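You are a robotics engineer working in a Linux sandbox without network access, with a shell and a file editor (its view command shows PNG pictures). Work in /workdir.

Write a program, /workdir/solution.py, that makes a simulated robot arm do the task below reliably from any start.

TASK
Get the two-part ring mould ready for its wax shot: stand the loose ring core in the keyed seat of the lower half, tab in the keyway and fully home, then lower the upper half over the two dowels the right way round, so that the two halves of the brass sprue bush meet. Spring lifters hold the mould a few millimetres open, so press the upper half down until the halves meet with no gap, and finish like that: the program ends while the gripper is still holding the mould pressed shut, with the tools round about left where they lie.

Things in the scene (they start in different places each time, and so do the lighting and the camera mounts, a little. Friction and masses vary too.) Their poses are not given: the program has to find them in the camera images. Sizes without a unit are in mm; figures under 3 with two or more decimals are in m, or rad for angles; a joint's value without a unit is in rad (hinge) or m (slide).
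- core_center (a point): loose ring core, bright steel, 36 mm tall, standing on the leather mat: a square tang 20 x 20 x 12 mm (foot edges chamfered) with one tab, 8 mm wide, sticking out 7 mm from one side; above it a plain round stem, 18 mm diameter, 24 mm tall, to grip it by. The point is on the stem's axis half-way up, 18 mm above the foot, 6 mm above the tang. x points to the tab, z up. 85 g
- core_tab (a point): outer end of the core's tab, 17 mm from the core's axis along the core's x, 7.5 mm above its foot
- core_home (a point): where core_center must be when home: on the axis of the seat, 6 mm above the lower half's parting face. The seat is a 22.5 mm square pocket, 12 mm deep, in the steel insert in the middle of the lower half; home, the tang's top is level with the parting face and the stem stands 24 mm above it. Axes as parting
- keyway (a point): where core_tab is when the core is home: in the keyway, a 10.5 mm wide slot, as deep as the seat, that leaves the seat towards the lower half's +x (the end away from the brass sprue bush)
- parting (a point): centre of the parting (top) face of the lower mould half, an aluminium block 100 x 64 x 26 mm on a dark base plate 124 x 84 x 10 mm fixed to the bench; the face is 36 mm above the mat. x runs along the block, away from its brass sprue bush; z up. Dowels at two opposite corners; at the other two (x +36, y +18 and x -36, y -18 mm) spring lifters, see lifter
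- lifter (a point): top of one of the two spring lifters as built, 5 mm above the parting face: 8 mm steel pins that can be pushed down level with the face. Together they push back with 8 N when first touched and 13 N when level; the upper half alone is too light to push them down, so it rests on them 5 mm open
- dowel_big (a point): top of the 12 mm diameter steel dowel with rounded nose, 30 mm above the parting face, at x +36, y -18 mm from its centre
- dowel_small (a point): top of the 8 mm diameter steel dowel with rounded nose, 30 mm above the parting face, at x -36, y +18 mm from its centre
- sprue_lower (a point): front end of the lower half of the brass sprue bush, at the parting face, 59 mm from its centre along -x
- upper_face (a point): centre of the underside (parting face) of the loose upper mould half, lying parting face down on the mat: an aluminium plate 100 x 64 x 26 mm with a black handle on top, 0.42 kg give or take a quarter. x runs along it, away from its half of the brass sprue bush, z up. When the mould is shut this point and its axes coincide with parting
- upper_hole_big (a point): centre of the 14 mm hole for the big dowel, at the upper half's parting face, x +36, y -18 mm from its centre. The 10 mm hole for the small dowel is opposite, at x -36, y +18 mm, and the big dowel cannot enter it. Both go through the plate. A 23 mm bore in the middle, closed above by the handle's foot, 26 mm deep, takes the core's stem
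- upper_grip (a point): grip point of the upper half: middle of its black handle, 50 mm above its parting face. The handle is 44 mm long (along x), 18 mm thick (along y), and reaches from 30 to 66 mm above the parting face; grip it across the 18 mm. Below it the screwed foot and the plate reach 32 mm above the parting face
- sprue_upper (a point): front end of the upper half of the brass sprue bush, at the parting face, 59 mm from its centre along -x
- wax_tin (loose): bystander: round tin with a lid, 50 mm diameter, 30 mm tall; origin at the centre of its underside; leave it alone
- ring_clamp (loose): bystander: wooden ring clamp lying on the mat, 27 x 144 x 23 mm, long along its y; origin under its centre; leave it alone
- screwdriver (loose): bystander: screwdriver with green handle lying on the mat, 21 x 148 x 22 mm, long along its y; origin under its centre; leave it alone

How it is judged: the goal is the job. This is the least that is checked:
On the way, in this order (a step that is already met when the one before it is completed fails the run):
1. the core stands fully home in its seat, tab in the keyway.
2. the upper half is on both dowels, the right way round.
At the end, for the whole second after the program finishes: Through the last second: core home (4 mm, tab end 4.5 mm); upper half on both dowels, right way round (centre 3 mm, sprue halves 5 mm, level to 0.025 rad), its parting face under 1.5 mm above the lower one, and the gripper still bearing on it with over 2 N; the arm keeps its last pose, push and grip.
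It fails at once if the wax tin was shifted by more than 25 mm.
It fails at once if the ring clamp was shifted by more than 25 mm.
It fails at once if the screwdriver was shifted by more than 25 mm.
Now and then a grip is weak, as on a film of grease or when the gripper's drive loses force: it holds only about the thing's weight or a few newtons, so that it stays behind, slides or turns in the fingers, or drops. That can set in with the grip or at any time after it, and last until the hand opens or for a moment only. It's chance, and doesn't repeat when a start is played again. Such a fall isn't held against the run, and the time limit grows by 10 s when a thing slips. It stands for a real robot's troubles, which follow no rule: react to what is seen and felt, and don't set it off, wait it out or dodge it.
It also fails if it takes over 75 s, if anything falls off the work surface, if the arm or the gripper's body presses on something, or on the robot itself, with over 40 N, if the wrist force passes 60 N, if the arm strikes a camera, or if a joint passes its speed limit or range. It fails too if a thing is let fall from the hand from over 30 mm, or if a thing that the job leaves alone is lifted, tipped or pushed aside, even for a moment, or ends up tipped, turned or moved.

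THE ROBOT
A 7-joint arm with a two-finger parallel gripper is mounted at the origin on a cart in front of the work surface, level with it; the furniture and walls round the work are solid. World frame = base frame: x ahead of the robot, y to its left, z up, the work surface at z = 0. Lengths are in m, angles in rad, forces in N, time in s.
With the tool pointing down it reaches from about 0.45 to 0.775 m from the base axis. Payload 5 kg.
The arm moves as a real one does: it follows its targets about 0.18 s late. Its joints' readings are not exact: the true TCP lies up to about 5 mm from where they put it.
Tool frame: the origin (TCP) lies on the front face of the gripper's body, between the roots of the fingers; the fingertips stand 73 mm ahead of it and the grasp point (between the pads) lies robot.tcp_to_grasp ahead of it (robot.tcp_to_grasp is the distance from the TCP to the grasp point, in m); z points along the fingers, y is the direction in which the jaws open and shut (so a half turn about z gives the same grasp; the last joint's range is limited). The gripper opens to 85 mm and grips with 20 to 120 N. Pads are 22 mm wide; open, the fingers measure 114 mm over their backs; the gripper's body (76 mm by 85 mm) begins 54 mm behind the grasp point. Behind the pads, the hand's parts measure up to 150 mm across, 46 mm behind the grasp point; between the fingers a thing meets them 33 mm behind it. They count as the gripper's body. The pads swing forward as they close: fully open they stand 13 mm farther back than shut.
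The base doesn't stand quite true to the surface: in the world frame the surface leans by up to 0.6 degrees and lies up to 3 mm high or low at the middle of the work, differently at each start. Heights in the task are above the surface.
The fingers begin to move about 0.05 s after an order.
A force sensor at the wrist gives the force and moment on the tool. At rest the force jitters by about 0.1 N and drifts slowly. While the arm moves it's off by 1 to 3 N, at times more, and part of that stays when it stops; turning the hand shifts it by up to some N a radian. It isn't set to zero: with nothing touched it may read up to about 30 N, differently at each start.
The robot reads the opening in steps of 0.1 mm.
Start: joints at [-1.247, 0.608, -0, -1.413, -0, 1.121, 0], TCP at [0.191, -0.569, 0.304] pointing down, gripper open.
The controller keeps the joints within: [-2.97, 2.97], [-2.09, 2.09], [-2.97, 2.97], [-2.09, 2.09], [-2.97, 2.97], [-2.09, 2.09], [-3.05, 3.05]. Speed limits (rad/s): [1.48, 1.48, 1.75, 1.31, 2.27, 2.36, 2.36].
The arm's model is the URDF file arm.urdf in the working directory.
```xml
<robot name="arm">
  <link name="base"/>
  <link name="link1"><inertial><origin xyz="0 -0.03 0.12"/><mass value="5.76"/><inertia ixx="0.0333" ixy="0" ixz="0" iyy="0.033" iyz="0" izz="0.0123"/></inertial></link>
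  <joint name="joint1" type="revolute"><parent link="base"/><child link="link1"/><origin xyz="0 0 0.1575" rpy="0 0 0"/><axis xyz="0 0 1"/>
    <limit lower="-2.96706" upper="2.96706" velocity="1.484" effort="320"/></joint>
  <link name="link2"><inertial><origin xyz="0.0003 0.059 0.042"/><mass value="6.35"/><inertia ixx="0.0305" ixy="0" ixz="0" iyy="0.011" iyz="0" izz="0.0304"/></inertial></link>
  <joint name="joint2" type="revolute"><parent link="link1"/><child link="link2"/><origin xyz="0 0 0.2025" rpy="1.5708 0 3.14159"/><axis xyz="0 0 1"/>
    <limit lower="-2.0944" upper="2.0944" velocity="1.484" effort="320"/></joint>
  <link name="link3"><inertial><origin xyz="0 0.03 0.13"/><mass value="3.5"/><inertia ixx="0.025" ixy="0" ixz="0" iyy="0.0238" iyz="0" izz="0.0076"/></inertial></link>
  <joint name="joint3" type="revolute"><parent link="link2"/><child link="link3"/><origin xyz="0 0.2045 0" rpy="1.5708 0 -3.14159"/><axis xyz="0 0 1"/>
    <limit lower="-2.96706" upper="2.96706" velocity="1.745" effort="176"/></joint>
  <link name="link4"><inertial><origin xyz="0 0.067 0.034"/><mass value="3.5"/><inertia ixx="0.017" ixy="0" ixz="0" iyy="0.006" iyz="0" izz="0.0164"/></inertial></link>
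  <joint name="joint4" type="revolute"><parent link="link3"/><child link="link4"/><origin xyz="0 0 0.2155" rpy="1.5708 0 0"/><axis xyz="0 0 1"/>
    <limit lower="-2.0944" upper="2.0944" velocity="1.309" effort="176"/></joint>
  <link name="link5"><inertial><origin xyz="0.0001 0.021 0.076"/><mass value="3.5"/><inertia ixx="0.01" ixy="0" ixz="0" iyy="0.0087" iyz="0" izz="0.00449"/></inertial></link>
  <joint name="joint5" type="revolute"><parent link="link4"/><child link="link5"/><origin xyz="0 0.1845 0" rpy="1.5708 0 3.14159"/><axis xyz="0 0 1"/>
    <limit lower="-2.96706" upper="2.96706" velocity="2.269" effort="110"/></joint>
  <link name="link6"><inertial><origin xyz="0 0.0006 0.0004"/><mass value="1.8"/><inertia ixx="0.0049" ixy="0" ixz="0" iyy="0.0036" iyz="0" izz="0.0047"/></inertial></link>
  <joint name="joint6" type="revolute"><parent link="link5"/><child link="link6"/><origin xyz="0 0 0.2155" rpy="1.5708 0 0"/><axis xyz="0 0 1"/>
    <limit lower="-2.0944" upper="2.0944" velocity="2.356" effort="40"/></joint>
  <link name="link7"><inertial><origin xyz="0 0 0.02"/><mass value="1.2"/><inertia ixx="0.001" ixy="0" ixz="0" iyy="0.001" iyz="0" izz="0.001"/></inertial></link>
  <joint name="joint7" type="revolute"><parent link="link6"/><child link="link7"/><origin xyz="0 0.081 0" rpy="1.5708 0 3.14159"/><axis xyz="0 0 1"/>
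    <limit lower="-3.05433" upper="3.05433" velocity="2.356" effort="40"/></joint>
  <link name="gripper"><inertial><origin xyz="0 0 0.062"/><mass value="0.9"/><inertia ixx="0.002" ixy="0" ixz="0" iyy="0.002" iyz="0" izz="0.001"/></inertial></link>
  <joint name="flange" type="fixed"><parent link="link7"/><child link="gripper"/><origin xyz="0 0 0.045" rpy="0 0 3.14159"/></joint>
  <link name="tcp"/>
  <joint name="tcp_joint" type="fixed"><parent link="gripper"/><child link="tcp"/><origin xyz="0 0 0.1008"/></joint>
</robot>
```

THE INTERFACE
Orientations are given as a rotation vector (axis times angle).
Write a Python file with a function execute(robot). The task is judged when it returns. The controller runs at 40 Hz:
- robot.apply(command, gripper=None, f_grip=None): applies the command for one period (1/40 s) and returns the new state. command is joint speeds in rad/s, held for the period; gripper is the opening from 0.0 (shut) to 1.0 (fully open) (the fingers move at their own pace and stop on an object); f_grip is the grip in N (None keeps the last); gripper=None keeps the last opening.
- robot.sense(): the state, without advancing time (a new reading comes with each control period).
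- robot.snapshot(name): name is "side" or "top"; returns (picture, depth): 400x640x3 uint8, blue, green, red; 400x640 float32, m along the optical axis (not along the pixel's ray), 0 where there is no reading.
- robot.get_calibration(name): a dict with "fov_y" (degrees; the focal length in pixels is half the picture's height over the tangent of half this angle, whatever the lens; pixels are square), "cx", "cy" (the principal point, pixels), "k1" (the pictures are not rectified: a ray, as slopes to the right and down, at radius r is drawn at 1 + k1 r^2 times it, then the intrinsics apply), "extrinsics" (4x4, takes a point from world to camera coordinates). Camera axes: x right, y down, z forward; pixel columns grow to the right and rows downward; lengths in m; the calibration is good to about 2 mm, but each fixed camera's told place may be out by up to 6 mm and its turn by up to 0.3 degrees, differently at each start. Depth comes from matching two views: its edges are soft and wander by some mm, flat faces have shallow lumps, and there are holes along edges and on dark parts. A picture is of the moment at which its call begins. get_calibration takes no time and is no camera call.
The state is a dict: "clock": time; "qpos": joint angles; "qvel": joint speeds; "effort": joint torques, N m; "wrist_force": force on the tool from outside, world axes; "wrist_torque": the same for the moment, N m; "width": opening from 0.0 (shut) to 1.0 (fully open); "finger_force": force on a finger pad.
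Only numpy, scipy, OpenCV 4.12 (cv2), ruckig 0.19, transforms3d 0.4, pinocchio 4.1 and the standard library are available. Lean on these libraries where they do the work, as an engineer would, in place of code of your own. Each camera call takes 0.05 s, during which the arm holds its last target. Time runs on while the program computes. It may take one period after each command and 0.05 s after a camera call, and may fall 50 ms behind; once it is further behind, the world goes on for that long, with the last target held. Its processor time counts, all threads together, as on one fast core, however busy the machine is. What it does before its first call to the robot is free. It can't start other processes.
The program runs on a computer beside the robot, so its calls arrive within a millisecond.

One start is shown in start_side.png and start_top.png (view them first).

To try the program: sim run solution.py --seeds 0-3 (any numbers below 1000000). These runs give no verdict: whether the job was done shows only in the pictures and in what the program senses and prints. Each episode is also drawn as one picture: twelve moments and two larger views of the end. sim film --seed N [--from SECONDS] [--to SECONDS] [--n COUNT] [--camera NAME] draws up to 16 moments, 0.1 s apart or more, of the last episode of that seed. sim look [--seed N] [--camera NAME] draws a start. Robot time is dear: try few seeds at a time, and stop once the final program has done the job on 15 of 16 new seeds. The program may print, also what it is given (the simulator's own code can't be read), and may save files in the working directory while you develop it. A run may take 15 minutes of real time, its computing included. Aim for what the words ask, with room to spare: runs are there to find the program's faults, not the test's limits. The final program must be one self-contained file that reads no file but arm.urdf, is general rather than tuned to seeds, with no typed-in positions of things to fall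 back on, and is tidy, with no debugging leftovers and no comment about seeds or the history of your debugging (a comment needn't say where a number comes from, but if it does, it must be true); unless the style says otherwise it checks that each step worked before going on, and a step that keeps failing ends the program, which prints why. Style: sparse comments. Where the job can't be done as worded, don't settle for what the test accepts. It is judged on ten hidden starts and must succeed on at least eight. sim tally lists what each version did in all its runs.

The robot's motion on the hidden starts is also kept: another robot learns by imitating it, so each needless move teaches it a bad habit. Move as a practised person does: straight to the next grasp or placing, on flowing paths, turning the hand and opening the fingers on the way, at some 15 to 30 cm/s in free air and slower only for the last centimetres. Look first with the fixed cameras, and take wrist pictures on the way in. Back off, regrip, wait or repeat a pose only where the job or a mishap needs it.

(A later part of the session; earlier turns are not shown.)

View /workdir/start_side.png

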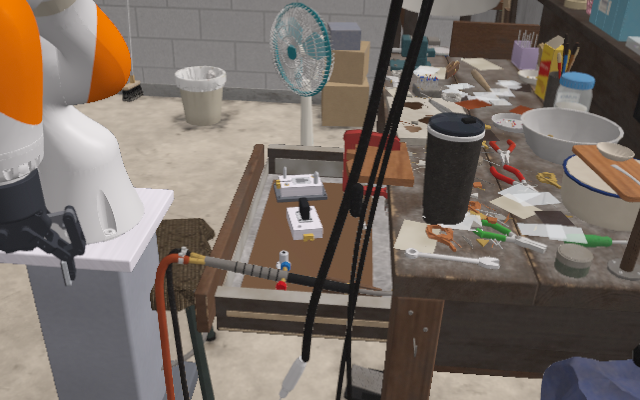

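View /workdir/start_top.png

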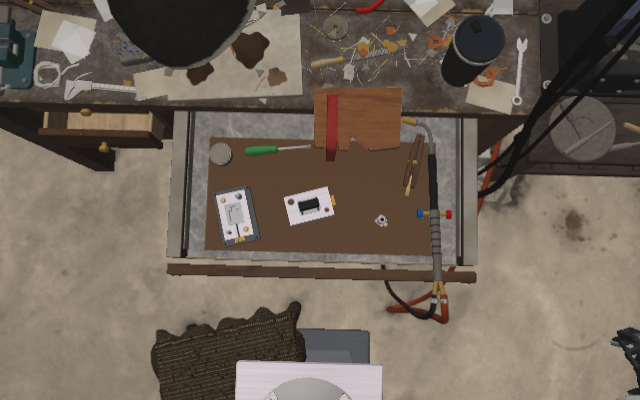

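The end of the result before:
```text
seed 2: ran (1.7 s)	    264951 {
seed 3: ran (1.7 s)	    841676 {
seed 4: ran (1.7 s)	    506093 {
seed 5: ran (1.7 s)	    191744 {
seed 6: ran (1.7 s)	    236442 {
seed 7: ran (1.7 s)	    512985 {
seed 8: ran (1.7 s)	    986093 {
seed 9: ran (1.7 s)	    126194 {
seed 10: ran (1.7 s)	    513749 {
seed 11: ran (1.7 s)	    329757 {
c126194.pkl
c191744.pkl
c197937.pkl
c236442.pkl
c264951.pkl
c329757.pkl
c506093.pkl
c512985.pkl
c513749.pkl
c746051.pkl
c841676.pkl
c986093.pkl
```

```bash
cd /workdir/data; i=0; for k in 746051 197937 264951 841676 506093 191744 236442 512985 986093 126194 513749 329757; do mv c$k.pkl s$i.pkl; i=$((i+1)); done; cd ..
cat > v.py <<'E'
import pickle,cv2,numpy as np
D=[pickle.load(open(f'data/s{i}.pkl','rb')) for i in range(12)]
t=[cv2.resize(d['top'][0][0][85:295,170:490],None,fx=2,fy=2,interpolation=cv2.INTER_CUBIC) for d in D]
cv2.imwrite('pics/a.png',np.vstack([np.hstack(t[i:i+3]) for i in range(0,12,3)]))
t=[cv2.resize(d['side'][0][0][120:320,200:430],None,fx=2,fy=2,interpolation=cv2.INTER_CUBIC) for d in D]
cv2.imwrite('pics/b.png',np.vstack([np.hstack(t[i:i+4]) for i in range(0,12,4)]))
d=D[0]
for n in ('top','side'):
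    I=np.array([x[0] for x in d[n]],float);Z=np.array([x[1] for x in d[n]])
    print(I.std(0).mean(),np.median(Z.std(0)[150:250,250:380]),(Z==0).mean())
E
python3 v.py
```

View /workdir/pics/a.png

View /workdir/pics/b.png

```text
0.416287056139873 0.0025213612 0.0981220703125
0.3467960689343686 0.003806164 0.1657060546875
```

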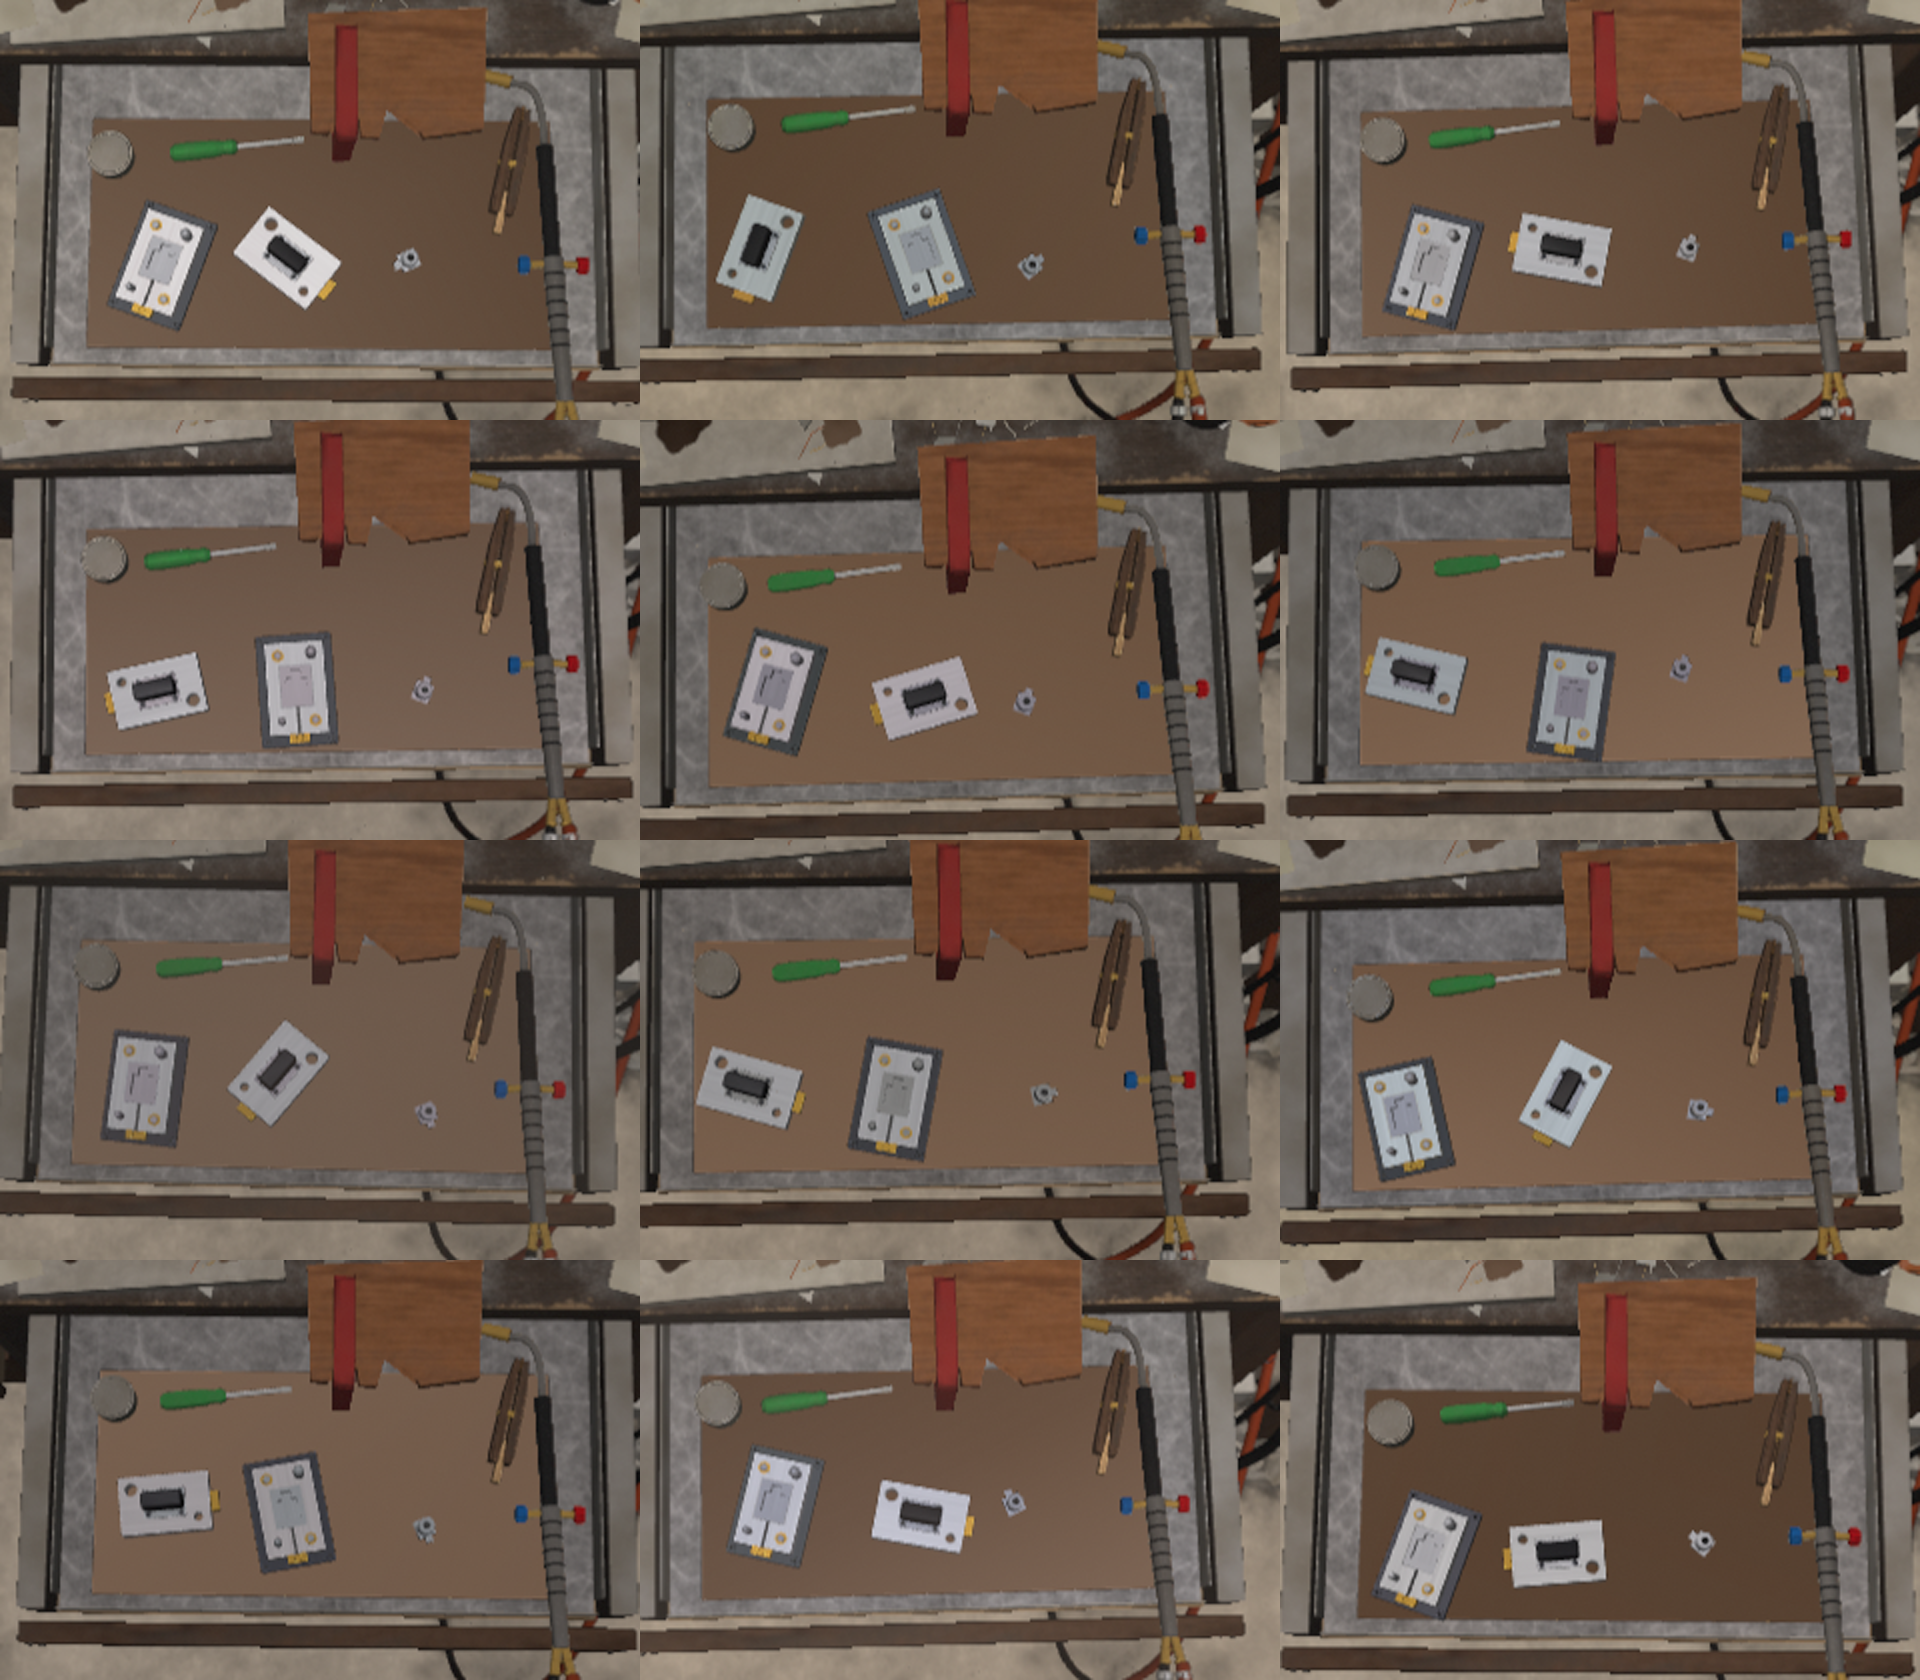

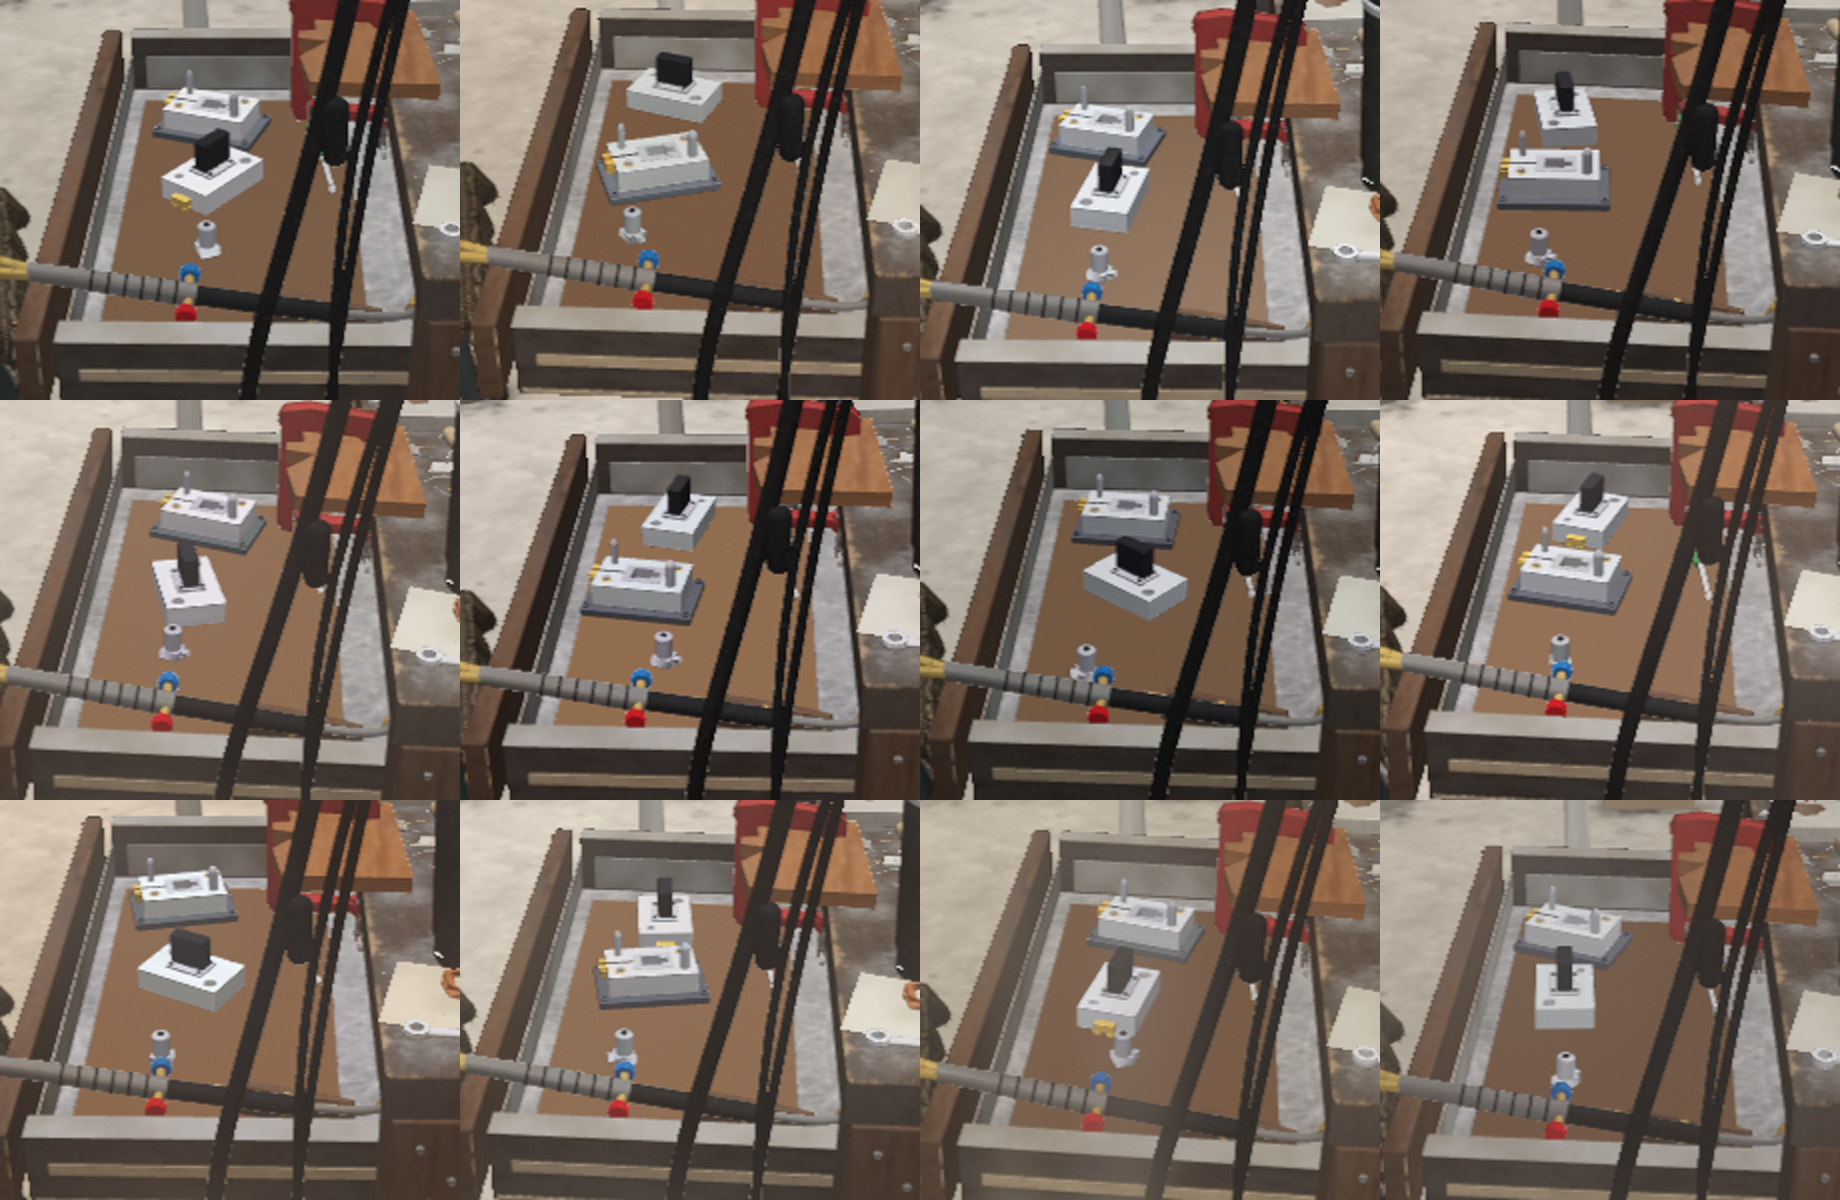

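```bash
cd /workdir; cat > v2.py <<'E'
import pickle,cv2,numpy as np
D=[pickle.load(open(f'data/s{i}.pkl','rb')) for i in range(12)]
def cloud(c,Z):
    f=200/np.tan(np.radians(c['fov_y'])/2)
    v,u=np.mgrid[:400,:640]
    xd=np.stack([(u-c['cx'])/f,(v-c['cy'])/f],-1);x=xd.copy()
    for _ in range(5): x=xd/(1+c['k1']*(x**2).sum(-1,keepdims=True))
    P=np.dstack([x*Z[...,None],Z]);T=np.linalg.inv(c['extrinsics'])
    return P@T[:3,:3].T+T[:3,3]
out=[]
for i,d in enumerate(D):
    Z=np.array([x[1] for x in d['top']]);n=(Z>0).sum(0);Zm=Z.sum(0)/np.maximum(n,1)
    P=cloud(d['top_cal'],Zm)
    m=(n>0)&(abs(P[...,2])<.012)&(P[...,0]>.47)&(P[...,0]<.65)&(abs(P[...,1])<.2)
    A=np.c_[P[m][:,0]-.55,P[m][:,1],np.ones(m.sum())];co=np.linalg.lstsq(A,P[m][:,2],rcond=None)[0]
    print(i,co.round(4),(A@co-P[m][:,2]).std().round(4),np.linalg.inv(d['top_cal']['extrinsics'])[:3,3].round(3),np.linalg.inv(d['side_cal']['extrinsics'])[:3,3].round(3))
    if i<2:
      for lo,hi in((-.01,.07),(0,.3)):
        h=cv2.applyColorMap(np.clip((P[...,2]-lo)/(hi-lo)*255,0,255).astype('u1'),cv2.COLORMAP_TURBO);h[n==0]=0
        out.append(cv2.resize(h[85:295,170:490],None,fx=3,fy=3,interpolation=0) if hi<.1 else cv2.resize(h,(960,630)))
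    if i==0:
        for nm,(u,v) in dict(knob=(432,217),torch=(447,230),torch2=(452,280),torchback=(442,165),pin=(390,145),clamp=(342,155),wallL=(188,200),wallR=(480,200),front=(300,279),matfl=(215,257),matbr=(430,150)).items(): print(nm,P[v,u].round(3))
cv2.imwrite('pics/a.png',np.vstack([np.hstack(out[:2]),np.hstack(out[2:])]))
cs=[(407,260),(391,265),(408,247),(423,270),(385,281),(401,248),(427,273),(403,254),(419,269),(425,268),(374,242),(421,281)]
t=[]
for d,(u,v) in zip(D,cs):
    u=u//2+170;v=v//2+85
    t.append(cv2.resize(d['top'][0][0][v-14:v+14,u-14:u+14],None,fx=10,fy=10,interpolation=0))
a=np.vstack([np.hstack(t[:6]),np.hstack(t[6:])])
b=cv2.resize(D[0]['top'][0][0][180:255,210:350],None,fx=12,fy=12,interpolation=0)
cv2.imwrite('pics/b.png',np.vstack([a,b]))
E
python3 v2.py
```

View /workdir/pics/a.png

View /workdir/pics/b.png

```text
0 [-0.002   0.0052  0.0088] 0.0018 [0.344 0.01  1.378] [ 0.556 -1.155  0.704]
knob [ 0.48  -0.228  0.067]
torch [ 0.452 -0.256  0.078]
torch2 [ 0.349 -0.262  0.09 ]
torchback [ 0.594 -0.255  0.05 ]
pin [ 0.598 -0.122  0.233]
clamp [ 0.585 -0.034  0.203]
wallL [0.514 0.285 0.074]
wallR [ 0.515 -0.328  0.076]
front [0.351 0.048 0.073]
matfl [0.398 0.236 0.008]
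matbr [ 0.633 -0.234  0.025]
1 [0.0068 0.0028 0.002 ] 0.0028 [0.355 0.008 1.372] [ 0.579 -1.146  0.731]
2 [-0.0008  0.0024  0.0105] 0.0013 [ 0.327 -0.01   1.398] [ 0.577 -1.157  0.717]
3 [0.007  0.0003 0.0037] 0.0026 [ 0.331 -0.005  1.39 ] [ 0.548 -1.156  0.717]
4 [-0.014   0.0023  0.0013] 0.0028 [0.353 0.008 1.371] [ 0.568 -1.144  0.737]
5 [0.0024 0.0113 0.0009] 0.0028 [ 0.319 -0.006  1.397] [ 0.585 -1.162  0.705]
6 [-0.0049 -0.002   0.005 ] 0.0027 [ 0.336 -0.015  1.399] [ 0.564 -1.159  0.733]
7 [0.     0.0096 0.0063] 0.0023 [0.337 0.006 1.367] [ 0.554 -1.176  0.693]
8 [-0.0008  0.0011  0.003 ] 0.0028 [0.324 0.013 1.39 ] [ 0.586 -1.142  0.724]
9 [-0.006  -0.0033  0.0097] 0.0017 [0.325 0.006 1.397] [ 0.578 -1.168  0.718]
10 [-0.0169  0.0103  0.0033] 0.0028 [ 0.342 -0.004  1.403] [ 0.575 -1.134  0.704]
11 [ 0.0031 -0.0058  0.0043] 0.0027 [0.315 0.008 1.365] [ 0.558 -1.152  0.714]
```

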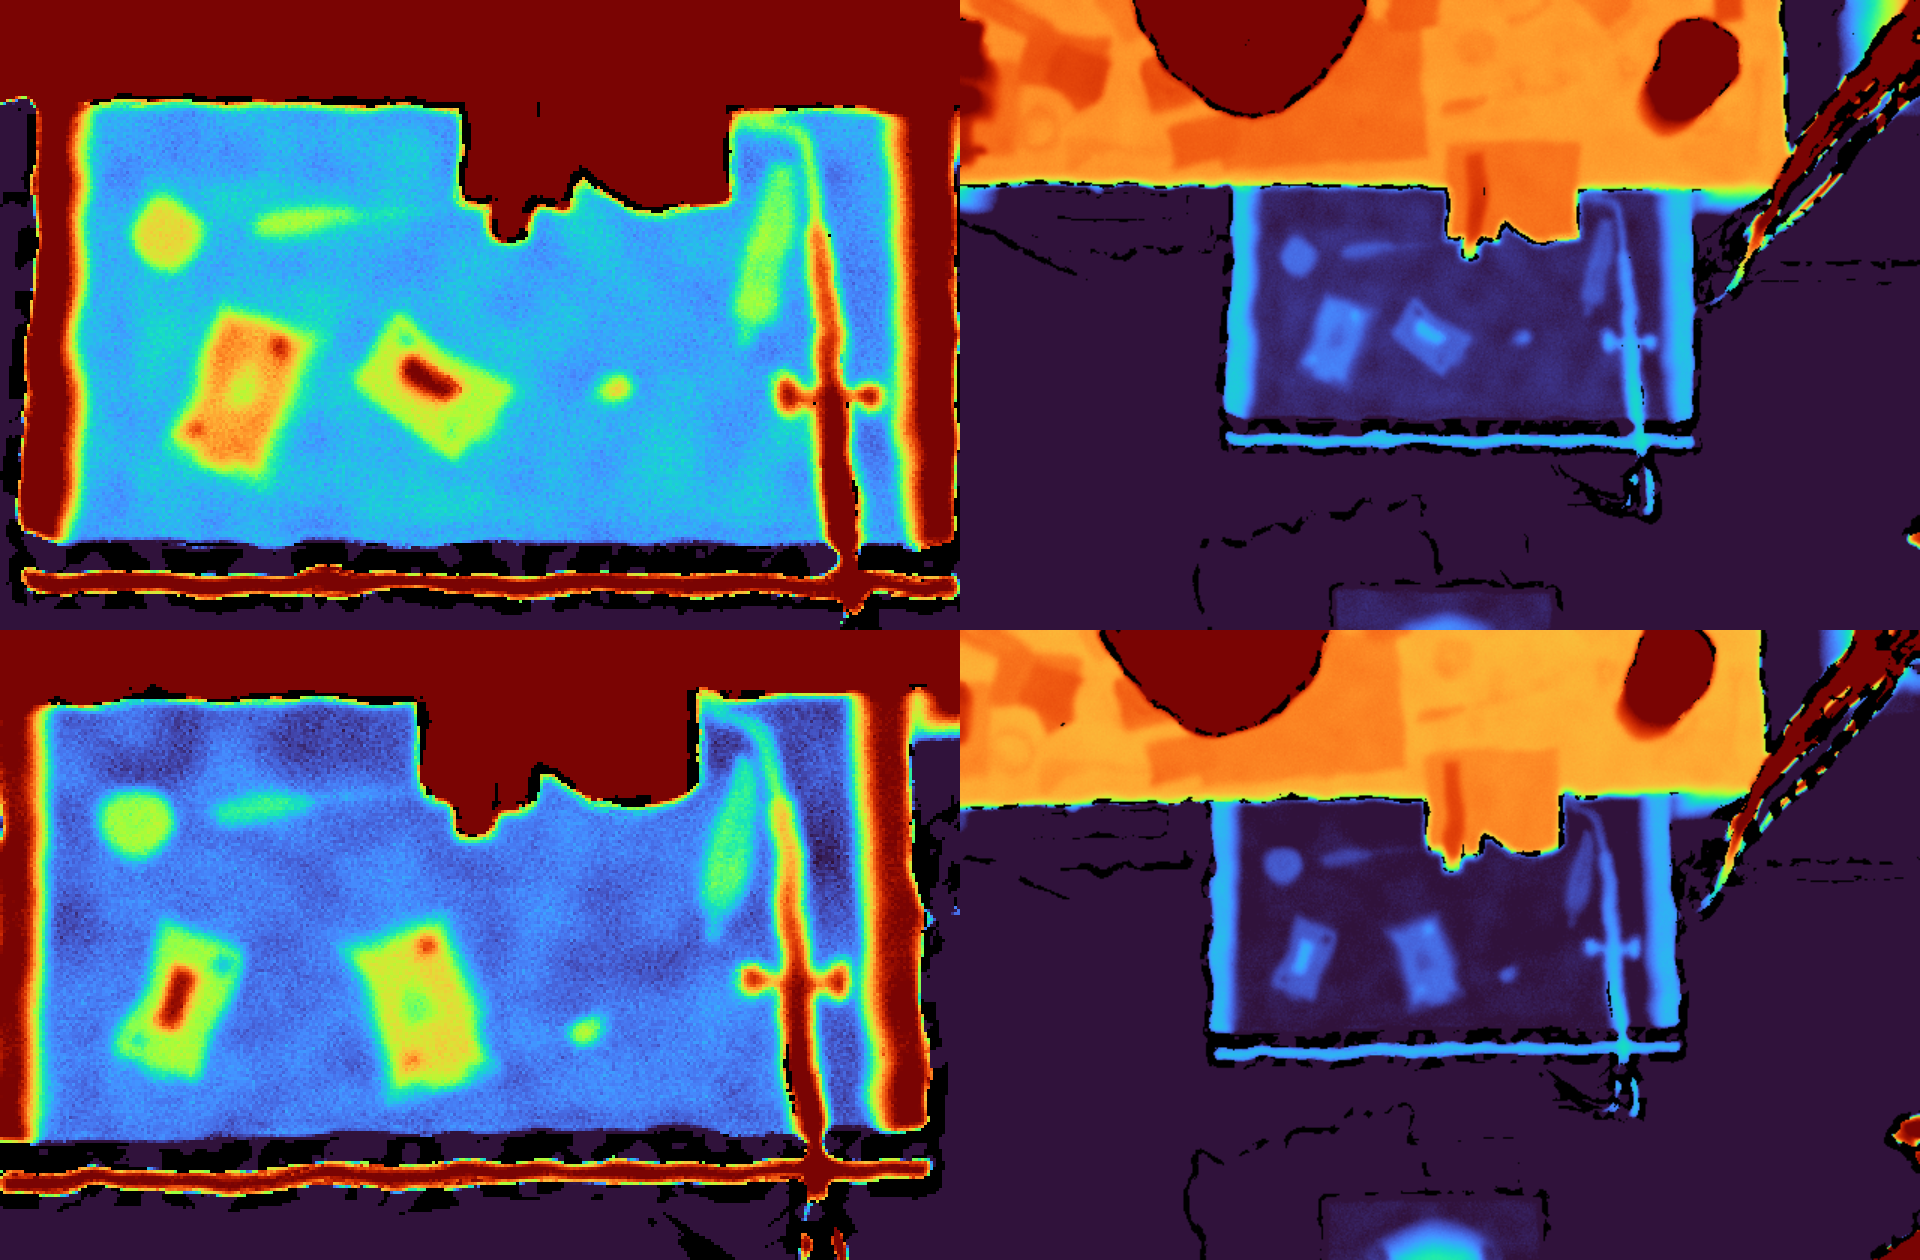

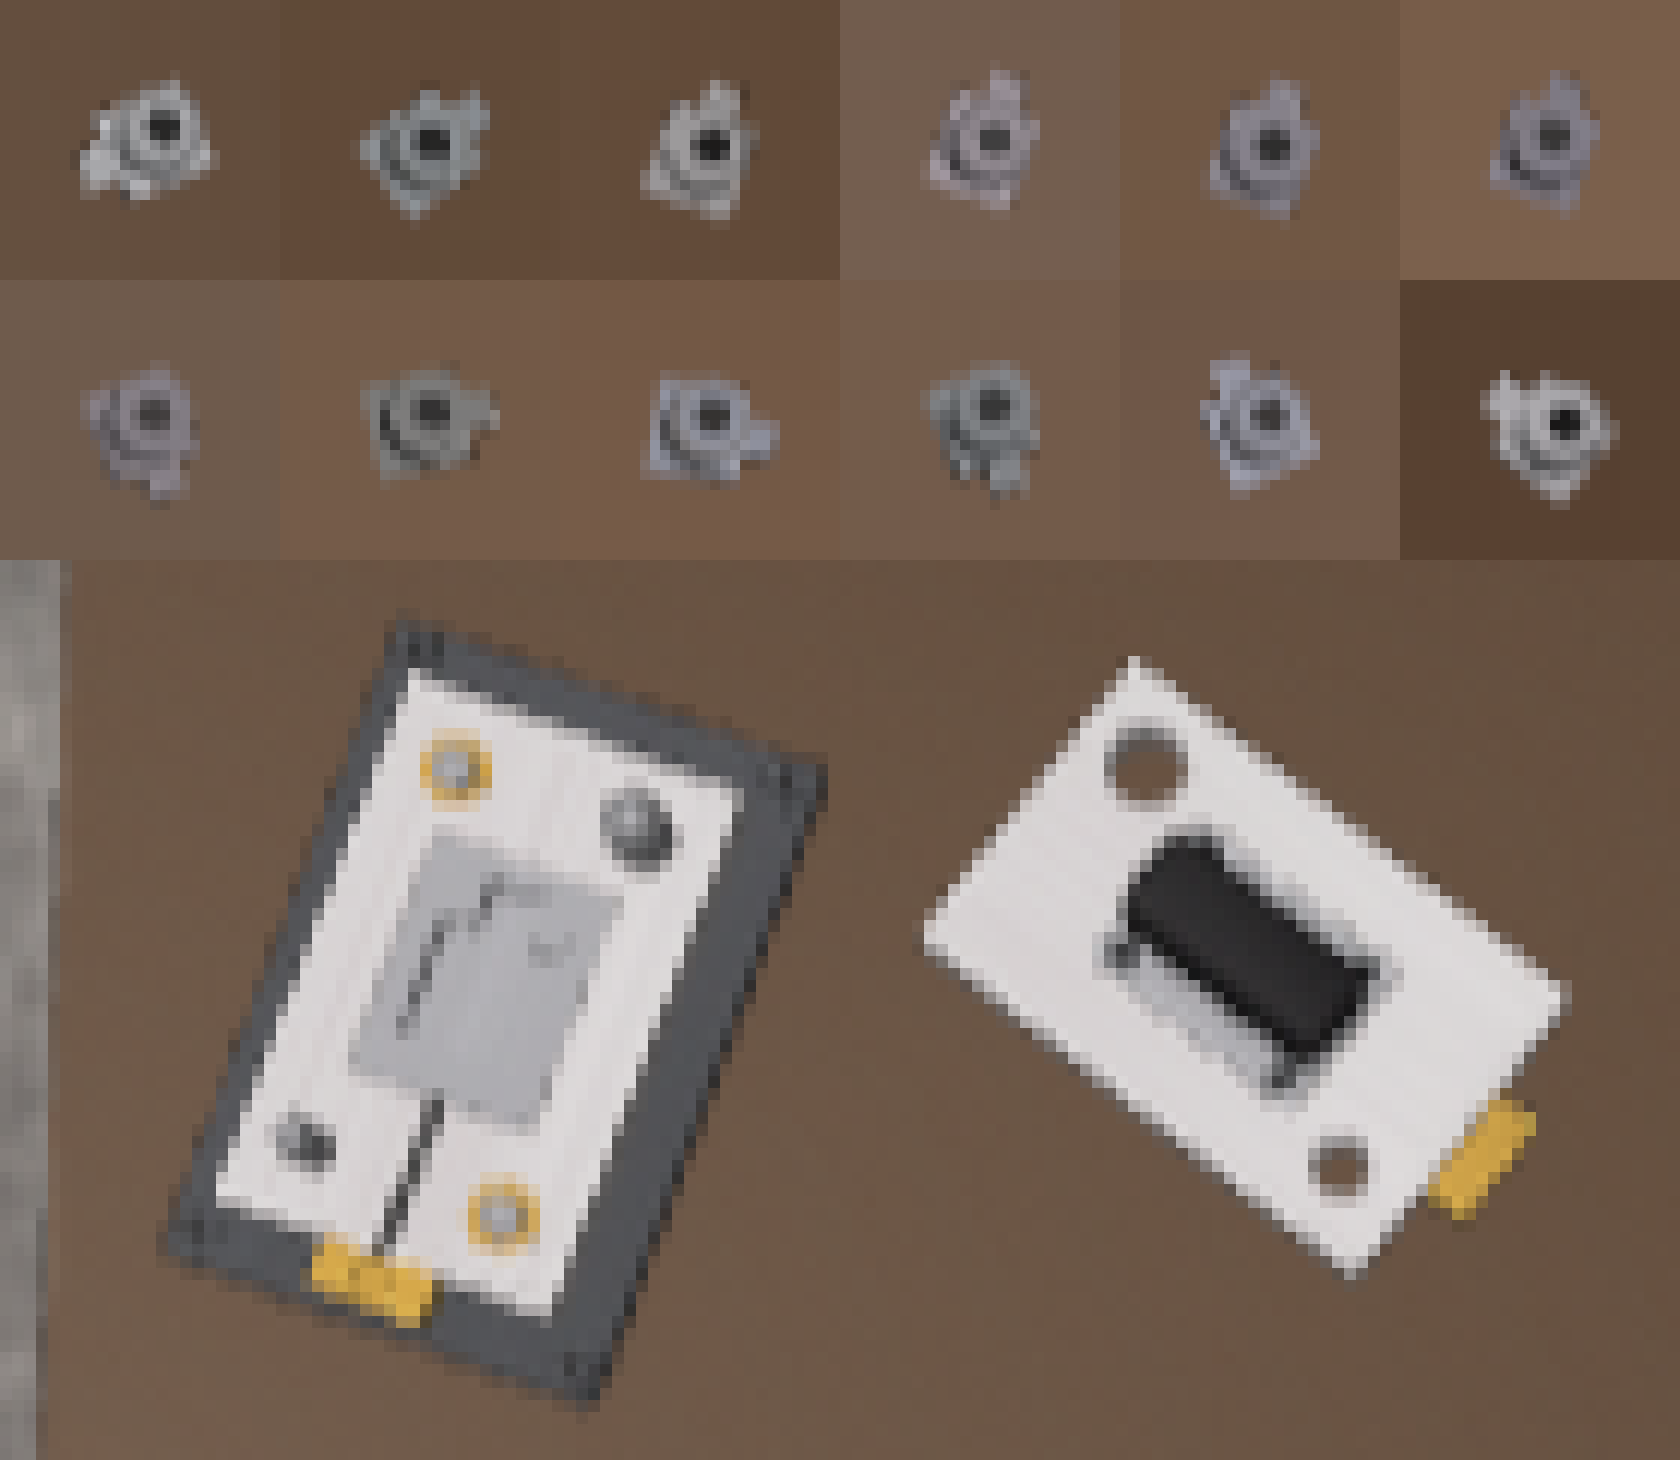

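```bash
cd /workdir; cat > p1.py <<'E'
import numpy as np, pickle, pinocchio as pin
from scipy.spatial.transform import Rotation as Ro
M=pin.buildModelFromUrdf('arm.urdf');Dt=M.createData();F=M.getFrameId('tcp')
def fk(q):
    pin.framesForwardKinematics(M,Dt,q);return Dt.oMf[F].translation.copy(),Dt.oMf[F].rotation.copy()
def Rd(y): return Ro.from_euler('z',y).as_matrix()@np.diag([-1,1,-1.])
def ik(q,p,R):
    q=q.copy()
    for _ in range(4):
        a,B=fk(q);J=pin.computeFrameJacobian(M,Dt,q,F,pin.LOCAL_WORLD_ALIGNED)
        i=[0,1,3,4,5,6];q[i]+=np.linalg.solve(J[:,i],np.r_[p-a,pin.log3(R@B.T)])
    return q
def execute(r):
    s=r.sense();q=s['qpos'].copy();p,R=fk(q);print(p,R);yaw=np.arctan2(-R[1,0],-R[0,0]);cur=np.r_[p,yaw];log=[];pics=[]
    def step(c,g=None):
        nonlocal q
        qn=ik(q,c[:3],Rd(c[3]));s=r.apply((qn-q)*40,g,40);q=qn;log.append((c.copy(),q.copy(),fk(s['qpos'])[0],s))
    def snap(): pics.append((r.sense(),r.snapshot('top'),r.snapshot('side')))
    def go(t,T,g=None,w=20):
        nonlocal cur
        t=np.array(t);n=int(T*40)
        for k in range(1,n+1):
            u=k/n;step(cur+(t-cur)*(10*u**3-15*u**4+6*u**5),g)
        cur=t
        for k in range(w):step(cur)
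        snap()
    snap()
    x,y=.483,-.112
    go([.38,-.33,.25,0],2);go([.45,-.19,.2,1.57],2)
    go([x,y,.13,1.57],1.2,.6);go([x,y,.093,1.57],.8);go([x,y,.093,1.57],.8,0)
    go([x,y,.15,1.57],.8);go([x,y,.15,.7],1);go([x,y,.15,0],1);go([x,y,.095,0],1);go([x,y,.095,0],.5,.5)
    pickle.dump((log,pics),open('data/p1.pkl','wb'))
E
python3 - <<'E'
import pickle,numpy as np
d=pickle.load(open('/workdir/data/s0.pkl','rb'));c=d['top_cal'];f=200/np.tan(np.radians(c['fov_y'])/2);T=np.linalg.inv(c['extrinsics'])
r=T[:3,:3]@[(359+15.8-c['cx'])/f,(201+12-c['cy'])/f,1];print(T[:3,3]+r*(.04-T[2,3])/r[2])
E
sim run p1.py --seeds 0
python3 - <<'E'
import pickle,numpy as np,cv2
log,pics=pickle.load(open('/workdir/data/p1.pkl','rb'))
cv2.imwrite('pics/a.png',np.vstack([np.hstack([pics[i][k][0] for i in (1,2,3)]) for k in (1,2)]+[np.hstack([pics[i][1][0] for i in (4,6,8)])]))
t=[cv2.resize(p[2][0][150:265,255:350],None,fx=5,fy=5,interpolation=0) for p in pics[3:11]]
cv2.imwrite('pics/b.png',np.vstack([np.hstack(t[:4]),np.hstack(t[4:])]))
E
```

View /workdir/pics/a.png

View /workdir/pics/b.png

```text
[ 0.49147084 -0.11002802  0.04      ]
seed 0: ran (18.5 s)
  peaks (forces smoothed over 0.04 s; joint_speed as a share of its limit): {'wrist_N': 7.08, 'joint_speed': 0.94}
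  printed:
    [ 0.19089699 -0.56880965  0.30392007] [[ 3.18168324e-01 -9.48034239e-01  1.98867205e-06]
     [-9.48034239e-01 -3.18168324e-01  5.30762772e-06]
     [-4.39908035e-06 -3.57404821e-06 -1.00000000e+00]]
seed 0 drawn, picture: /workdir/pics/film_13_0.png
1 run
```

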